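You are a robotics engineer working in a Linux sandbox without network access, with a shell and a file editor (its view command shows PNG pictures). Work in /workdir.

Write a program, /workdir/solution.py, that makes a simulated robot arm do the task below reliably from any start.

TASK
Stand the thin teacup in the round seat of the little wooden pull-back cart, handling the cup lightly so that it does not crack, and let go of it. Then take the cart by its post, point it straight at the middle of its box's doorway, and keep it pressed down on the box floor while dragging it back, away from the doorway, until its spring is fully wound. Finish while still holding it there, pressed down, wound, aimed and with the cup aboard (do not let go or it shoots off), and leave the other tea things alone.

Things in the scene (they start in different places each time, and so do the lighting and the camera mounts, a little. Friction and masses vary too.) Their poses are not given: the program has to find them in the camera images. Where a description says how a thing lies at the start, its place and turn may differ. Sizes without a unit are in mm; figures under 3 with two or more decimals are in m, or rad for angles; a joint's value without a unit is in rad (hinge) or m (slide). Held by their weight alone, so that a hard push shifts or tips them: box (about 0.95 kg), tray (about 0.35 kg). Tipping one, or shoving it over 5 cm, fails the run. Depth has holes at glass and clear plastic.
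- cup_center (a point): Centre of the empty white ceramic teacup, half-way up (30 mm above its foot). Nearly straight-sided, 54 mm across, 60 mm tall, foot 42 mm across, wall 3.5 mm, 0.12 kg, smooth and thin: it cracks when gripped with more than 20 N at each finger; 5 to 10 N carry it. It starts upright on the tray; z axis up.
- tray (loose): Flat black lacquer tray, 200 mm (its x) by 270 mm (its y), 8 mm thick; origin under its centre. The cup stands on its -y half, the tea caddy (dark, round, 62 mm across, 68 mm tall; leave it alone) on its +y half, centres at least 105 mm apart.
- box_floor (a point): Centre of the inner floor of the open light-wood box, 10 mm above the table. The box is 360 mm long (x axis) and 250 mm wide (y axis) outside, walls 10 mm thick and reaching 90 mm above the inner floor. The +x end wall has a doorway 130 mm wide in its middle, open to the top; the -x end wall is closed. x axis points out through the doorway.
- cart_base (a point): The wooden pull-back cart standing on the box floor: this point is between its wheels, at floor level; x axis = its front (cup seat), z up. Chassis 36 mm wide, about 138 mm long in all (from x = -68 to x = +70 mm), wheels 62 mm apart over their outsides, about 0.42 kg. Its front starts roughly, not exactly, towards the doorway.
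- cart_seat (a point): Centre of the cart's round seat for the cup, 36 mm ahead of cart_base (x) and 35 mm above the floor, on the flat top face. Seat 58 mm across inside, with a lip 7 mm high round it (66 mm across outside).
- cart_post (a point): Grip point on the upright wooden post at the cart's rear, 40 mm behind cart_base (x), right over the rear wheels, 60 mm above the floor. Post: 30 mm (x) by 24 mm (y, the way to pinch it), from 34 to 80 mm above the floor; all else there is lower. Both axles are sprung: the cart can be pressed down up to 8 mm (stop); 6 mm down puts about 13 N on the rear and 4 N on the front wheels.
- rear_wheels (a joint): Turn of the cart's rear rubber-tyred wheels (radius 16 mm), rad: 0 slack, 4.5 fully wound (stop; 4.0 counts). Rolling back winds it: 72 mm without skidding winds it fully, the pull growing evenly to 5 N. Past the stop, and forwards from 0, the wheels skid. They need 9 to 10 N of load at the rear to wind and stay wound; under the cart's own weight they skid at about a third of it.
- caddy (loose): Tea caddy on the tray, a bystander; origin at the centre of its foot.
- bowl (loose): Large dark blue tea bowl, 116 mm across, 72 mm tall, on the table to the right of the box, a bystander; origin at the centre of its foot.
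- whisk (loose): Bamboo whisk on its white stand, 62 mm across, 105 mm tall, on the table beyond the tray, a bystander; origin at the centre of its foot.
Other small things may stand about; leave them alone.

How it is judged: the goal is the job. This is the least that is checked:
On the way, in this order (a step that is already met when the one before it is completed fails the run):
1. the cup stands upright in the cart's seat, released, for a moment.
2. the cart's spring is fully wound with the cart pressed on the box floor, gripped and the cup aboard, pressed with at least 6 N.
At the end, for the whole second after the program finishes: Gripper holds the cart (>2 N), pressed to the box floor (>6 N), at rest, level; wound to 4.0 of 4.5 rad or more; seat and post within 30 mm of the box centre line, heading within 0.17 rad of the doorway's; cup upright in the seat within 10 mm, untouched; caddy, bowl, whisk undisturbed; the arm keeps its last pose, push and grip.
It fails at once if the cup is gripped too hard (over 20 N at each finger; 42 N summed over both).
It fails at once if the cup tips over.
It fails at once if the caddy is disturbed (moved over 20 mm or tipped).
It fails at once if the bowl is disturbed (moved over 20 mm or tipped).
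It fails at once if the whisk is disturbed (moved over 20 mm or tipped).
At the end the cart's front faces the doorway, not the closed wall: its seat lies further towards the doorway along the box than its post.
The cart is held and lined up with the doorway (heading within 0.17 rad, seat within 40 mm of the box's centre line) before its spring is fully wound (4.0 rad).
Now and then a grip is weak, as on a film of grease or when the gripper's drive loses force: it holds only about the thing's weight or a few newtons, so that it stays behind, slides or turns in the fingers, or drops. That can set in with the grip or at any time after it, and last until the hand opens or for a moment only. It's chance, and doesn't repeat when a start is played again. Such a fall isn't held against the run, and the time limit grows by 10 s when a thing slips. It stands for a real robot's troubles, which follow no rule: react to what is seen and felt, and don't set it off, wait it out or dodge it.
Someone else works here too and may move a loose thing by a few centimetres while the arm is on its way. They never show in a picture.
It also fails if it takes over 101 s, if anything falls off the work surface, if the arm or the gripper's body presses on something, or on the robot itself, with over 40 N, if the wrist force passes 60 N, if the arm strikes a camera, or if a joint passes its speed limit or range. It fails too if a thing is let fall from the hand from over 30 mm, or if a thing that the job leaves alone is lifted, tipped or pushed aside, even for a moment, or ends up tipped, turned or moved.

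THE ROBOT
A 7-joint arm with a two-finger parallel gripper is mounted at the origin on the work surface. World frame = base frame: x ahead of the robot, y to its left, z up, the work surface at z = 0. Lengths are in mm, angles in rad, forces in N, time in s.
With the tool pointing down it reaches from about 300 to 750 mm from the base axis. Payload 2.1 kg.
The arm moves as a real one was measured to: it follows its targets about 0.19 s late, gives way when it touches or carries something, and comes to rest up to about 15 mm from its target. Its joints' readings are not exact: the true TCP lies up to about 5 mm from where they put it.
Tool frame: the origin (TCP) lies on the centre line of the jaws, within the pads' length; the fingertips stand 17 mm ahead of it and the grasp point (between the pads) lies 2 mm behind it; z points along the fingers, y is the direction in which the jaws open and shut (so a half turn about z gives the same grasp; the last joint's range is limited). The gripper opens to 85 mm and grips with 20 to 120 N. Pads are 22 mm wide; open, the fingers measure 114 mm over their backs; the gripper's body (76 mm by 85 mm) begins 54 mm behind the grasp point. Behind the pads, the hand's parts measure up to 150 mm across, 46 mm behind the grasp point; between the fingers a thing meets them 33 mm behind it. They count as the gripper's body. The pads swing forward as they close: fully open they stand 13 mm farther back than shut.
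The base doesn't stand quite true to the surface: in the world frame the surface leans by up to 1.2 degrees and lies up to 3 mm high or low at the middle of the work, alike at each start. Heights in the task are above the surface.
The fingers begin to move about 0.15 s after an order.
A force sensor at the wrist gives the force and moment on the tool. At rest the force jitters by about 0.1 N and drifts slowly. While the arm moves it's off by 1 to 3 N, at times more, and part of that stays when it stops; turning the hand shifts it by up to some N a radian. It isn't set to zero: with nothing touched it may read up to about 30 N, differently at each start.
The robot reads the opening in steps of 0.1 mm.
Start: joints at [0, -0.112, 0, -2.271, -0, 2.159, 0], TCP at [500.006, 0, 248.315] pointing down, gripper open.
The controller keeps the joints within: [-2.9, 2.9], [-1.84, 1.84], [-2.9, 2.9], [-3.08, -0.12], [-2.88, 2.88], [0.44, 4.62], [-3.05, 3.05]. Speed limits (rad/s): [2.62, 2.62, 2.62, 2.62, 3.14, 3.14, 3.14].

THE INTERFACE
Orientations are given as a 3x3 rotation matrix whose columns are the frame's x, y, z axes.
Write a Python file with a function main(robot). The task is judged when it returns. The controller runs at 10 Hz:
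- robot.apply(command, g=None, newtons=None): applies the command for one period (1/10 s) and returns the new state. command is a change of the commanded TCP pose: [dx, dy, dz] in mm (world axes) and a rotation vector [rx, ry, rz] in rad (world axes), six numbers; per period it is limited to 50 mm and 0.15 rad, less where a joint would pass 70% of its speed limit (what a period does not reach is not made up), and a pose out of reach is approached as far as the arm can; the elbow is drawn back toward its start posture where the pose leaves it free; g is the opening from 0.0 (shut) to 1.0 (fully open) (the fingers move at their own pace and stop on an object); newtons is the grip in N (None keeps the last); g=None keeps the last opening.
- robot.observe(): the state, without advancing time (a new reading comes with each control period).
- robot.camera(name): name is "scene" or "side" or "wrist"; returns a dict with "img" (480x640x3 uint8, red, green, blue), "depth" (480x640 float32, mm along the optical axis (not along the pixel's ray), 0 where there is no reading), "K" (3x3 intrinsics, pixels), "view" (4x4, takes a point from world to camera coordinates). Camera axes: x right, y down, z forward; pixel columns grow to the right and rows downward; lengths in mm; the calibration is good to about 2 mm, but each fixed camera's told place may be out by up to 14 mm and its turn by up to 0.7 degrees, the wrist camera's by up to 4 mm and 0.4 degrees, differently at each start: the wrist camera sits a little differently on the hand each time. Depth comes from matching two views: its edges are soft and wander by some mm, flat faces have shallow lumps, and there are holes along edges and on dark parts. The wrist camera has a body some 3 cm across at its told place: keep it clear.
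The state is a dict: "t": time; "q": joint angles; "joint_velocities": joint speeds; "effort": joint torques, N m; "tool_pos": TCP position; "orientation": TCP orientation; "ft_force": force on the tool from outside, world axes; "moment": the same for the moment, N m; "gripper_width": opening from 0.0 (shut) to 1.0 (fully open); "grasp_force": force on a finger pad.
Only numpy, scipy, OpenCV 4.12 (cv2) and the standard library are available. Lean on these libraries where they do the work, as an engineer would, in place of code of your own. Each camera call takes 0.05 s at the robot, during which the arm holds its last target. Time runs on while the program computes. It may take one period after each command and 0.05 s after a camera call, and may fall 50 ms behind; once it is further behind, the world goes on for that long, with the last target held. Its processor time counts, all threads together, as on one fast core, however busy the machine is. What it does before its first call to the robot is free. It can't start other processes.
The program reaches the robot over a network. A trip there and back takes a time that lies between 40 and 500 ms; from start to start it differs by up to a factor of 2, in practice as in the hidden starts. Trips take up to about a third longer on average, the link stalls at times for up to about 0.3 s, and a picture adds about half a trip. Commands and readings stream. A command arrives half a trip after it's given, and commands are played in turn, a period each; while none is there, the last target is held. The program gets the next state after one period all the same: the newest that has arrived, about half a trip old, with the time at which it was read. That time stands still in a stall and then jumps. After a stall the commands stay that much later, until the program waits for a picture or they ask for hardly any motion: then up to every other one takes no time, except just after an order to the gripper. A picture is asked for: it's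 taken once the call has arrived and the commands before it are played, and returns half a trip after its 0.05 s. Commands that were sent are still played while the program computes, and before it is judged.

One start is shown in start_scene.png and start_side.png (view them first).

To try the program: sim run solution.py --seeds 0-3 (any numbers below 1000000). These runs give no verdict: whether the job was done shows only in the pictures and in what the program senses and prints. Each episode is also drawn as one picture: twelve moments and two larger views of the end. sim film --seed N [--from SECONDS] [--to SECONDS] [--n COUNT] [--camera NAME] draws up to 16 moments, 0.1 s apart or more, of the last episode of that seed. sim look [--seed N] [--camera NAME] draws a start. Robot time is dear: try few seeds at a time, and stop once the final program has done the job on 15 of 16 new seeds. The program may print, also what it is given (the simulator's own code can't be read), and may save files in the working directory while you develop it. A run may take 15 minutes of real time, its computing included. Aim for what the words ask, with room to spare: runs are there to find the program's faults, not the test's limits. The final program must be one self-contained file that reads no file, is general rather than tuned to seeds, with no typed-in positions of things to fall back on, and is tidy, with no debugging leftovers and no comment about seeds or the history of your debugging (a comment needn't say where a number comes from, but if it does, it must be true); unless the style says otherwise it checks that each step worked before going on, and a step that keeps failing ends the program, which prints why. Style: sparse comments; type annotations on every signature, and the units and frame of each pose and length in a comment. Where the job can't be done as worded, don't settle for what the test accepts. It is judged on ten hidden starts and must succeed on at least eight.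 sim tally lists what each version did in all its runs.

View /workdir/start_scene.png

View /workdir/start_side.png

```bash
cd /workdir; ls -la; sim --help; sim run --help; sim look --help; sim film --help; nproc; python3 -V
```

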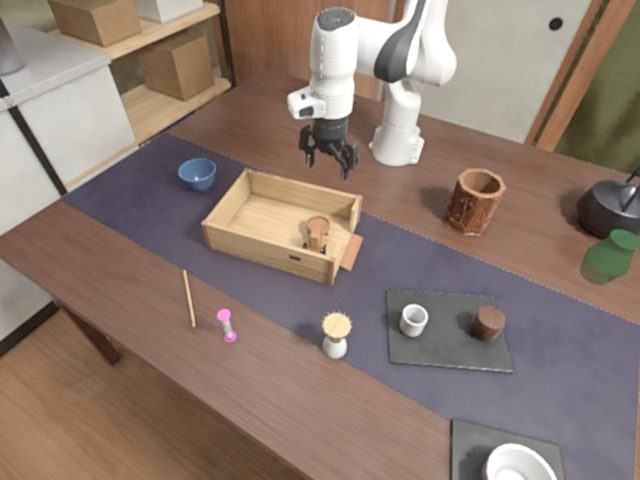

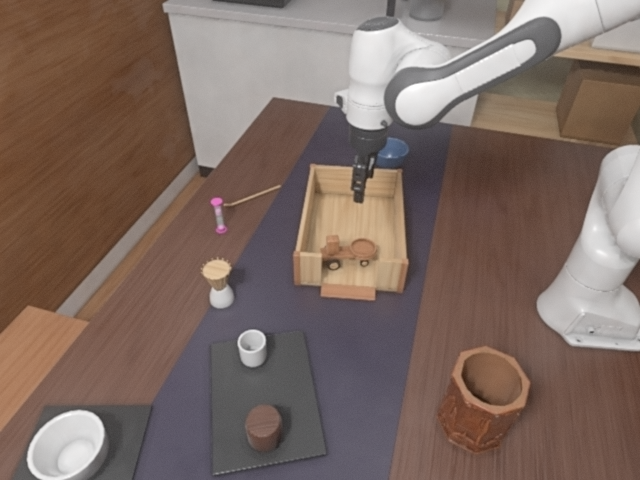

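```text
total 788
drwxr-xr-x  3 agent agent   4096 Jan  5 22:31 .
drwxr-xr-x 23 root  root    4096 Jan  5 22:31 ..
drwxr-xr-x  2 agent agent   4096 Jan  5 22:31 pics
-rw-r--r--  1 agent agent 407086 Jan  1  1970 start_scene.png
-rw-r--r--  1 agent agent 381239 Jan  1  1970 start_side.png
usage: sim [-h] {run,look,film,tally} ...

positional arguments:
  {run,look,film,tally}

options:
  -h, --help            show this help message and exit
usage: sim run [-h] [--seeds SEEDS] [--film] program

positional arguments:
  program

options:
  -h, --help     show this help message and exit
  --seeds SEEDS
  --film
usage: sim look [-h] [--seed SEED] [--camera CAMERA]

options:
  -h, --help       show this help message and exit
  --seed SEED
  --camera CAMERA
usage: sim film [-h] [--seed SEED] [--from START] [--to STOP] [--n N]
                [--camera CAMERA]

options:
  -h, --help       show this help message and exit
  --seed SEED
  --from START
  --to STOP
  --n N
  --camera CAMERA
4
Python 3.13.15
```

```bash
cd /workdir; for s in 1 2 3 4 5 6 7 8; do sim look --seed $s --camera side; done; sim look --seed 1 --camera wrist; ls pics; sim tally
```

```text
picture: /workdir/pics/look_1.png
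picture: /workdir/pics/look_2.png
picture: /workdir/pics/look_3.png
picture: /workdir/pics/look_4.png
picture: /workdir/pics/look_5.png
picture: /workdir/pics/look_6.png
picture: /workdir/pics/look_7.png
picture: /workdir/pics/look_8.png
picture: /workdir/pics/look_9.png
look_1.png
look_2.png
look_3.png
look_4.png
look_5.png
look_6.png
look_7.png
look_8.png
look_9.png
no runs yet
```

```bash
cd /workdir; python3 -c "
import cv2,numpy as np
I=[cv2.imread(f'pics/look_{i}.png') for i in range(1,10)]
print([i.shape for i in I])
cv2.imwrite('m.png',np.vstack([np.hstack(I[i:i+3]) for i in (0,3,6)]))"
```

View /workdir/m.png

```text
[(480, 640, 3), (480, 640, 3), (480, 640, 3), (480, 640, 3), (480, 640, 3), (480, 640, 3), (480, 640, 3), (480, 640, 3), (480, 640, 3)]
```

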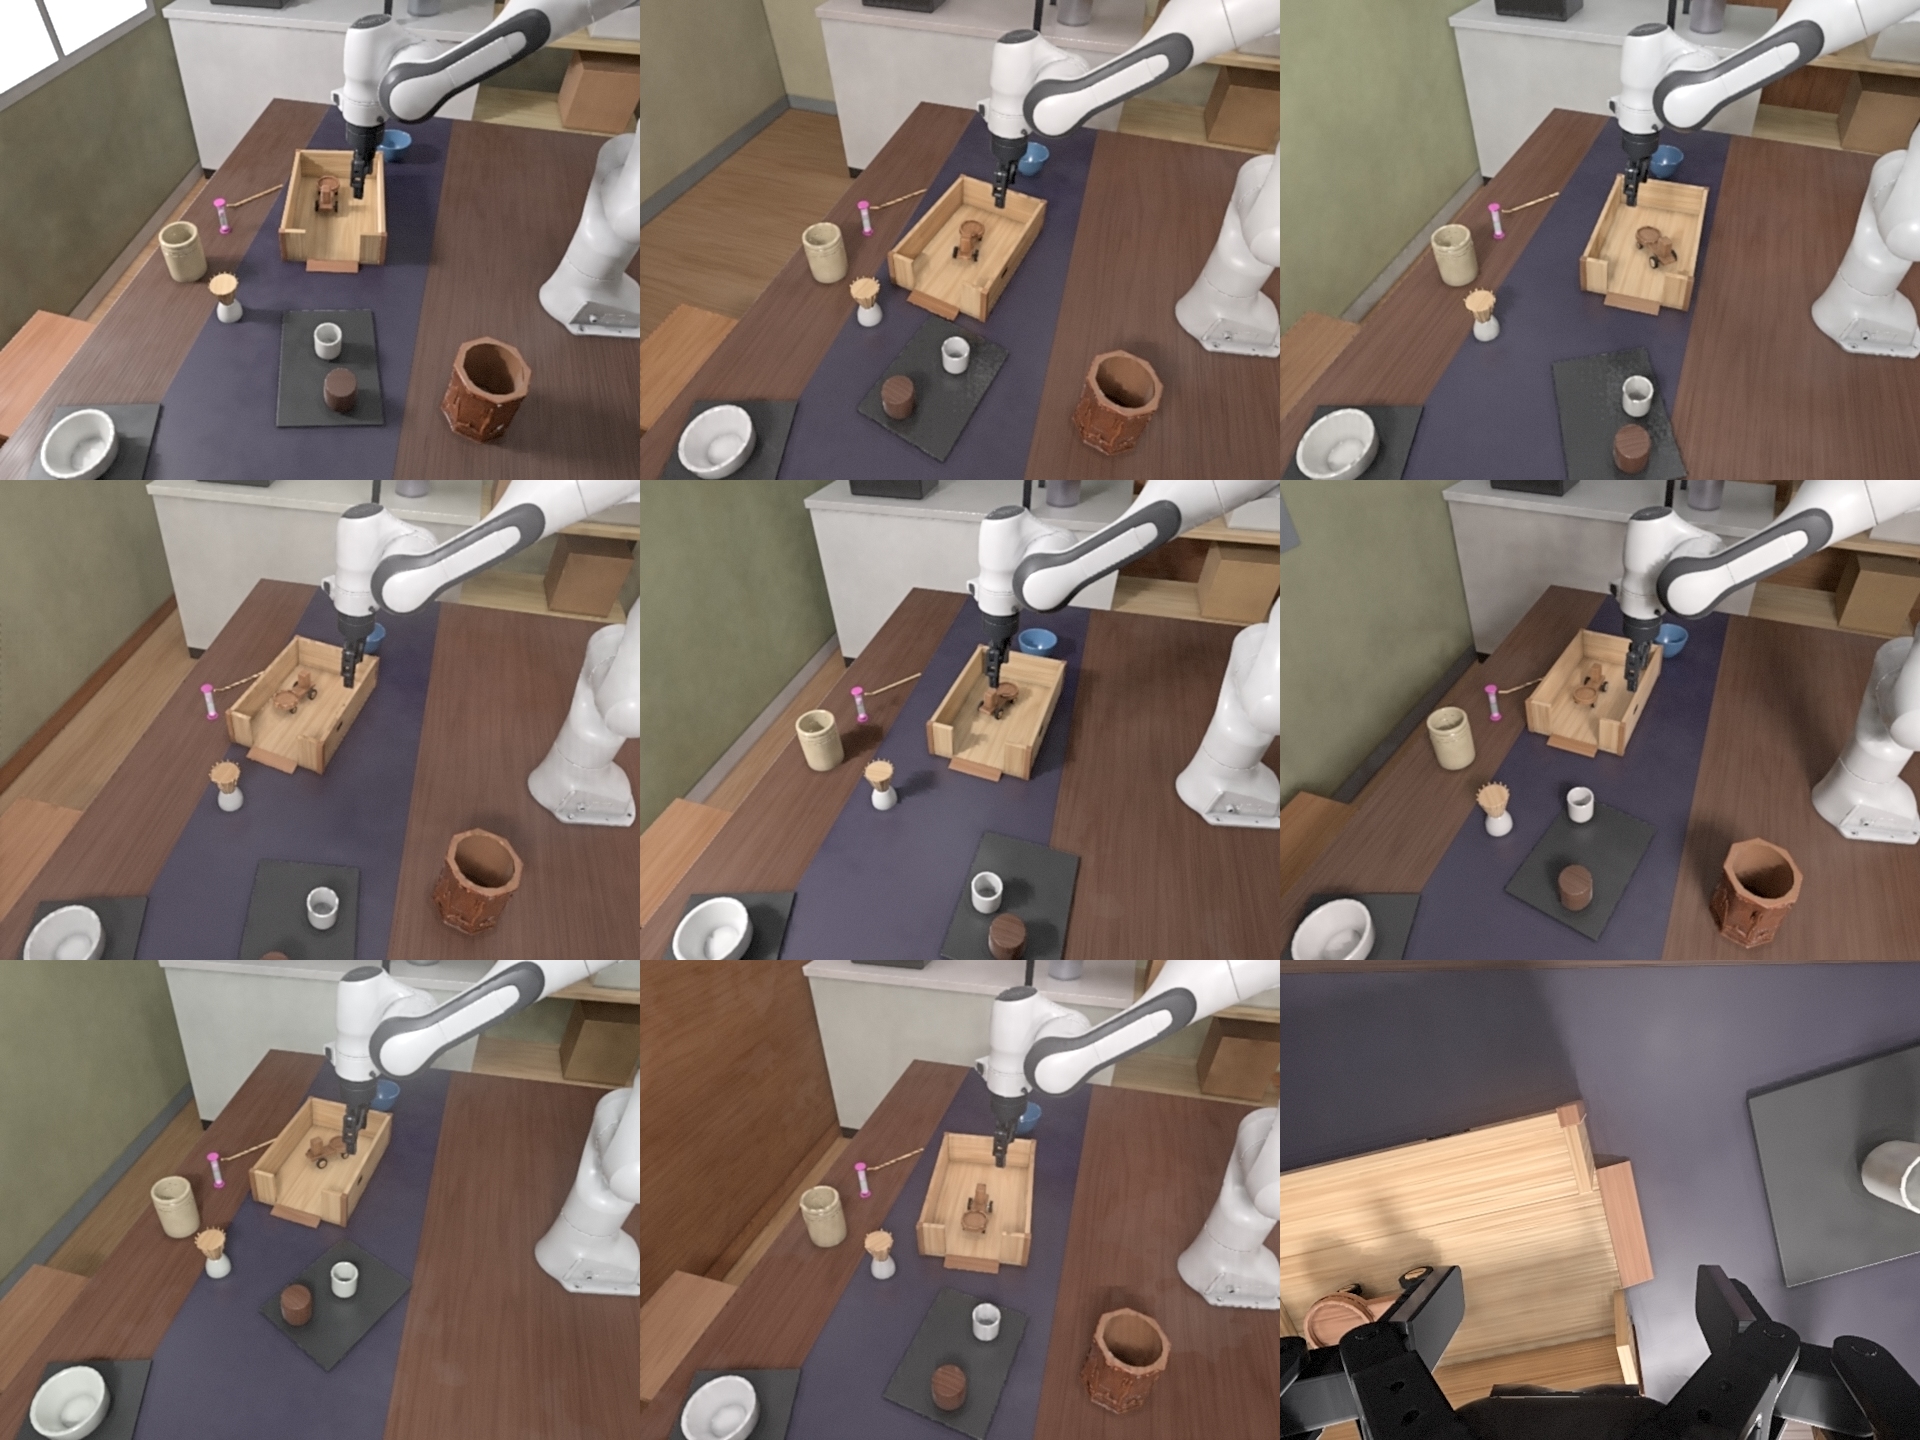

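```bash
cd /workdir; mkdir -p d; cat > probe.py <<'E'
import numpy as np, pickle, time
def main(robot):
    np.set_printoptions(precision=3,suppress=True,linewidth=150)
    s=robot.observe(); print(s)
    D={}
    for n in ("scene","side","wrist"):
        D[n]=robot.camera(n); D[n]['s']=robot.observe(); print(n,robot.observe()['t'],D[n]['K'],np.linalg.inv(D[n]['view']),sep='\n')
    def mv(d,n):
        for i in range(n+8):
            s=robot.apply(list(np.array(d)/n*(i<n))+[0,0,0]); print(round(s['t'],2),s['tool_pos'],s['ft_force'])
    for k,d in enumerate([(-30,-100,80),(0,380,-60)]):
        mv(d,14)
        D[f'w{k}']=robot.camera('wrist');D[f'w{k}']['s']=robot.observe()
    pickle.dump(D,open(f'd/p{int(abs(D["side"]["view"][0,3])*1000)}.pkl','wb'))
E
sim run probe.py --seeds 0-1; ls d
```

```text
seed 0: ran (8.25 s)
  peaks (forces smoothed over 0.04 s; joint_speed as a share of its limit): {'wrist_N': 1.87, 'joint_speed': 0.18}
  printed:
    {'t': 0.0, 'q': array([-0.   , -0.112,  0.   , -2.272,  0.   ,  2.159,  0.   ]), 'joint_velocities': array([-0.002, -0.001, -0.002, -0.   ,  0.   ,  0.002,  0.   ]), 'effort': array([ -0.383, -26.725,  -0.47 ,  23.057,   0.654,   2.457,   0.108]), 'tool_pos': array([499.388,   0.005, 247.873]), 'orientation': array([[ 1.   , -0.   , -0.001],
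           [-0.   , -1.   , -0.   ],
           [-0.001,  0.   , -1.   ]]), 'ft_force': array([  3.733,   6.972, -11.665]), 'moment': array([ 0.126, -0.098, -0.02 ]), 'grasp_force': 0.0, 'gripper_width': 0.9994145199063231}
    scene
    0.3333
    [[389.105   0.    309.356]
     [  0.    389.105 242.973]
     [  0.      0.      1.   ]]
    [[  -0.545    0.62    -0.565 1158.595]
     [   0.838    0.424   -0.344  366.265]
     [   0.026   -0.661   -0.75   845.402]
     [   0.       0.       0.       1.   ]]
    side
    0.825
    [[473.074   0.    322.605]
     [  0.    473.074 236.563]
     [  0.      0.      1.   ]]
    [[ -0.952  -0.222   0.211 350.495]
     [ -0.305   0.648  -0.697 794.062]
     [  0.018  -0.728  -0.685 843.089]
     [  0.      0.      0.      1.   ]]
    wrist
    1.2917
    [[390.577   0.    318.837]
     [  0.    390.577 236.783]
     [  0.      0.      1.   ]]
    [[  0.      0.962   0.274 429.776]
     [  1.     -0.      0.001   4.461]
     [  0.001   0.274  -0.962 372.577]
     [  0.      0.      0.      1.   ]]
    1.44 [499.398  -0.007 247.868] [  3.696   6.916 -11.774]
    1.55 [499.398   0.015 247.879] [  3.806   6.894 -11.695]
    1.62 [499.388   0.003 247.869] [  3.757   6.909 -11.582]
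    1.72 [499.399   0.007 247.879] [  3.856   7.01  -11.674]
    1.81 [499.394  -0.324 247.878] [  3.754   7.499 -11.874]
    1.92 [499.488  -3.485 248.526] [  4.356   7.624 -12.038]
    2.01 [499.261  -9.007 250.848] [  4.058   7.223 -12.228]
    2.12 [497.291 -18.075 256.252] [  3.047   7.383 -12.18 ]
    2.21 [495.446 -24.708 261.398] [  2.331   7.095 -11.873]
    2.3 [493.297 -31.573 267.503] [  3.504   7.983 -11.271]
    2.45 [489.786 -41.862 277.109] [  3.528   7.75  -12.017]
    2.55 [487.642 -48.36  282.941] [  3.501   6.785 -11.522]
    2.62 [486.411 -52.314 286.433] [  3.788   6.82  -11.882]
    2.7 [485.101 -55.974 289.421] [  3.454   7.657 -12.555]
    2.85 [482.457 -64.898 296.191] [  3.896   6.54  -11.547]
    2.93 [480.901 -70.838 300.699] [  4.028   7.793 -11.793]
    3.02 [479.043 -77.724 306.002] [  3.639   6.249 -10.951]
    3.13 [476.741 -85.813 312.486] [  3.518   6.888 -11.951]
    3.2 [475.332 -90.588 316.38 ] [  3.238   6.348 -11.726]
    3.33 [473.675 -96.373 321.59 ] [  3.564   6.499 -11.713]
    3.41 [473.306 -97.169 322.441] [  3.067   6.76  -11.501]
    3.52 [473.121 -97.164 322.42 ] [  3.44    7.241 -11.918]
    4.15 [472.915 -97.721 322.427] [  3.252   7.385 -11.809]
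    4.21 [472.924 -97.722 322.454] [  3.327   7.322 -11.855]
    4.38 [472.934 -97.696 322.451] [  3.327   7.292 -11.917]
    4.45 [472.921 -97.685 322.448] [  3.337   7.335 -11.875]
    4.53 [473.276 -95.453 322.435] [  3.559   5.888 -11.938]
    4.67 [474.99  -74.998 319.99 ] [  3.67    4.171 -11.519]
    4.75 [475.442 -55.507 317.054] [  3.171   4.87  -10.886]
    4.85 [474.778 -25.389 312.608] [  4.133   6.052 -12.53 ]
    4.97 [472.328  10.831 307.821] [  3.971   7.295 -12.004]
    5.08 [470.299  34.528 304.936] [  3.585   7.227 -13.157]
    5.16 [469.192  49.002 303.398] [  2.124   5.602 -13.665]
    5.26 [467.751  70.745 301.381] [  3.908   5.318 -11.288]
    5.36 [466.23   95.956 298.194] [  3.705   6.976 -10.977]
    5.46 [463.944 122.678 293.019] [  2.611   6.857 -11.345]
    5.57 [461.612 151.961 287.124] [  2.721   6.137 -10.921]
    5.63 [460.642 169.983 283.935] [  2.14    7.862 -11.891]
    5.78 [459.325 210.643 277.771] [  4.131   5.335 -10.761]
    5.87 [458.685 233.366 274.606] [  3.966   5.6   -11.625]
    5.97 [458.07  258.896 270.733] [  4.96    8.719 -10.083]
    6.08 [457.908 275.902 266.468] [  3.409   9.307 -12.513]
    6.17 [459.049 279.384 264.714] [  3.304   7.805 -11.76 ]
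    6.27 [461.21  278.624 264.386] [  3.141   6.861 -12.172]
seed 1: ran (8.62 s)
  peaks (forces smoothed over 0.04 s; joint_speed as a share of its limit): {'wrist_N': 1.9, 'joint_speed': 0.17}
  printed:
    {'t': 0.0, 'q': array([ 0.   , -0.112,  0.   , -2.272,  0.   ,  2.159, -0.   ]), 'joint_velocities': array([-0.001, -0.   ,  0.001,  0.001,  0.   ,  0.001,  0.001]), 'effort': array([ -0.378, -26.684,  -0.45 ,  23.105,   0.69 ,   2.473,   0.107]), 'tool_pos': array([499.391,   0.003, 247.863]), 'orientation': array([[ 1.   ,  0.   , -0.001],
           [ 0.   , -1.   ,  0.   ],
           [-0.001, -0.   , -1.   ]]), 'ft_force': array([ 0.982, -6.792, -3.012]), 'moment': array([-0.018,  0.036, -0.101]), 'grasp_force': 0.0, 'gripper_width': 0.9994145199063231}
    scene
    0.3917
    [[389.105   0.    309.356]
     [  0.    389.105 242.973]
     [  0.      0.      1.   ]]
    [[  -0.515    0.632   -0.579 1164.716]
     [   0.857    0.396   -0.33   347.775]
     [   0.021   -0.666   -0.746  799.11 ]
     [   0.       0.       0.       1.   ]]
    side
    0.8583
    [[473.074   0.    322.605]
     [  0.    473.074 236.563]
     [  0.      0.      1.   ]]
    [[ -0.963  -0.176   0.206 350.329]
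     [ -0.271   0.664  -0.697 807.363]
     [ -0.014  -0.727  -0.687 858.64 ]
     [  0.      0.      0.      1.   ]]
    wrist
    1.3667
    [[390.577   0.    318.837]
     [  0.    390.577 236.783]
     [  0.      0.      1.   ]]
    [[  0.      0.962   0.274 429.776]
     [  1.     -0.      0.001   4.457]
     [  0.001   0.274  -0.962 372.578]
     [  0.      0.      0.      1.   ]]
    1.56 [499.387  -0.004 247.863] [ 0.872 -6.793 -2.941]
    1.64 [499.396  -0.005 247.868] [ 1.011 -6.677 -2.999]
    1.76 [499.388  -0.007 247.859] [ 0.894 -6.795 -2.97 ]
    1.81 [499.39    0.004 247.873] [ 0.99  -6.7   -2.981]
    1.89 [499.392   0.009 247.872] [ 0.994 -6.752 -2.978]
    2.06 [499.447  -2.904 248.282] [ 0.649 -5.978 -3.455]
    2.16 [499.527  -8.069 250.343] [ 1.608 -5.755 -3.922]
    2.23 [498.656 -12.973 252.944] [ 2.557 -6.018 -3.678]
    2.36 [496.117 -22.121 259.418] [ 1.184 -6.325 -2.919]
    2.45 [494.071 -28.827 265.204] [ 1.035 -7.26  -2.933]
    2.56 [491.621 -36.205 272.057] [ 1.201 -5.845 -3.761]
    2.65 [489.564 -42.277 277.601] [ 1.373 -6.303 -2.365]
    2.73 [487.922 -47.279 281.956] [ 1.192 -7.26  -2.721]
    2.83 [485.621 -54.817 288.098] [ 1.235 -6.552 -2.802]
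    2.9 [484.226 -59.55  291.844] [ 0.48  -6.185 -3.061]
    3.0 [482.162 -66.705 297.481] [ 0.414 -6.879 -3.317]
    3.15 [479.048 -77.48  306.002] [ 1.384 -6.271 -2.702]
    3.25 [476.961 -84.632 311.735] [ 1.598 -5.87  -4.017]
    3.33 [475.414 -89.913 315.986] [ 0.663 -6.398 -3.373]
    3.42 [474.025 -95.108 320.446] [ 1.612 -6.701 -2.514]
    3.55 [473.301 -97.125 322.384] [ 1.357 -6.298 -3.23 ]
    3.66 [473.141 -97.117 322.34 ] [ 1.423 -6.376 -3.53 ]
    4.45 [472.933 -97.713 322.346] [ 1.122 -6.234 -3.525]
    4.53 [472.94  -97.703 322.354] [ 1.269 -6.147 -3.529]
    4.65 [472.934 -97.695 322.354] [ 1.15  -6.293 -3.494]
    4.75 [472.939 -97.698 322.349] [ 1.181 -6.106 -3.519]
    4.85 [473.371 -94.909 322.319] [ 1.302 -8.416 -2.474]
    4.95 [474.669 -81.94  320.951] [ 0.146 -9.415 -3.105]
    5.05 [475.46  -59.344 317.571] [-0.213 -7.72  -3.122]
    5.14 [475.12  -34.065 313.772] [ 1.88  -7.389 -2.376]
    5.24 [473.463  -5.011 309.731] [ 1.909 -5.205 -4.562]
    5.31 [472.147  13.748 307.407] [ 0.548 -5.953 -3.178]
    5.41 [470.243  39.224 304.571] [ 0.36  -7.071 -4.502]
    5.54 [467.526  71.241 301.434] [ 2.136 -6.008 -2.269]
    5.64 [465.921  91.65  299.066] [ 2.111 -6.504 -3.102]
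    5.75 [464.379 114.952 294.653] [ 1.354 -5.232 -3.495]
    5.85 [462.655 139.34  289.389] [ 0.884 -7.094 -3.359]
    5.93 [461.465 161.593 285.271] [ 1.102 -6.693 -3.391]
    6.05 [460.116 194.012 280.159] [ 1.706 -7.901 -1.811]
    6.14 [459.154 219.628 276.502] [ 1.7  -5.59 -2.64]
    6.22 [458.387 242.562 273.295] [ 0.586 -5.133 -2.464]
    6.33 [457.725 265.736 269.354] [ 0.084 -4.849 -4.068]
    6.42 [457.988 277.175 265.99 ] [ 1.581 -4.526 -3.04 ]
    6.54 [460.123 279.393 264.36 ] [ 1.289 -5.815 -3.361]
seed 0 drawn, picture: /workdir/pics/film_2_0.png
seed 1 drawn, picture: /workdir/pics/film_2_1.png
2 run
p560903.pkl
p567421.pkl
```

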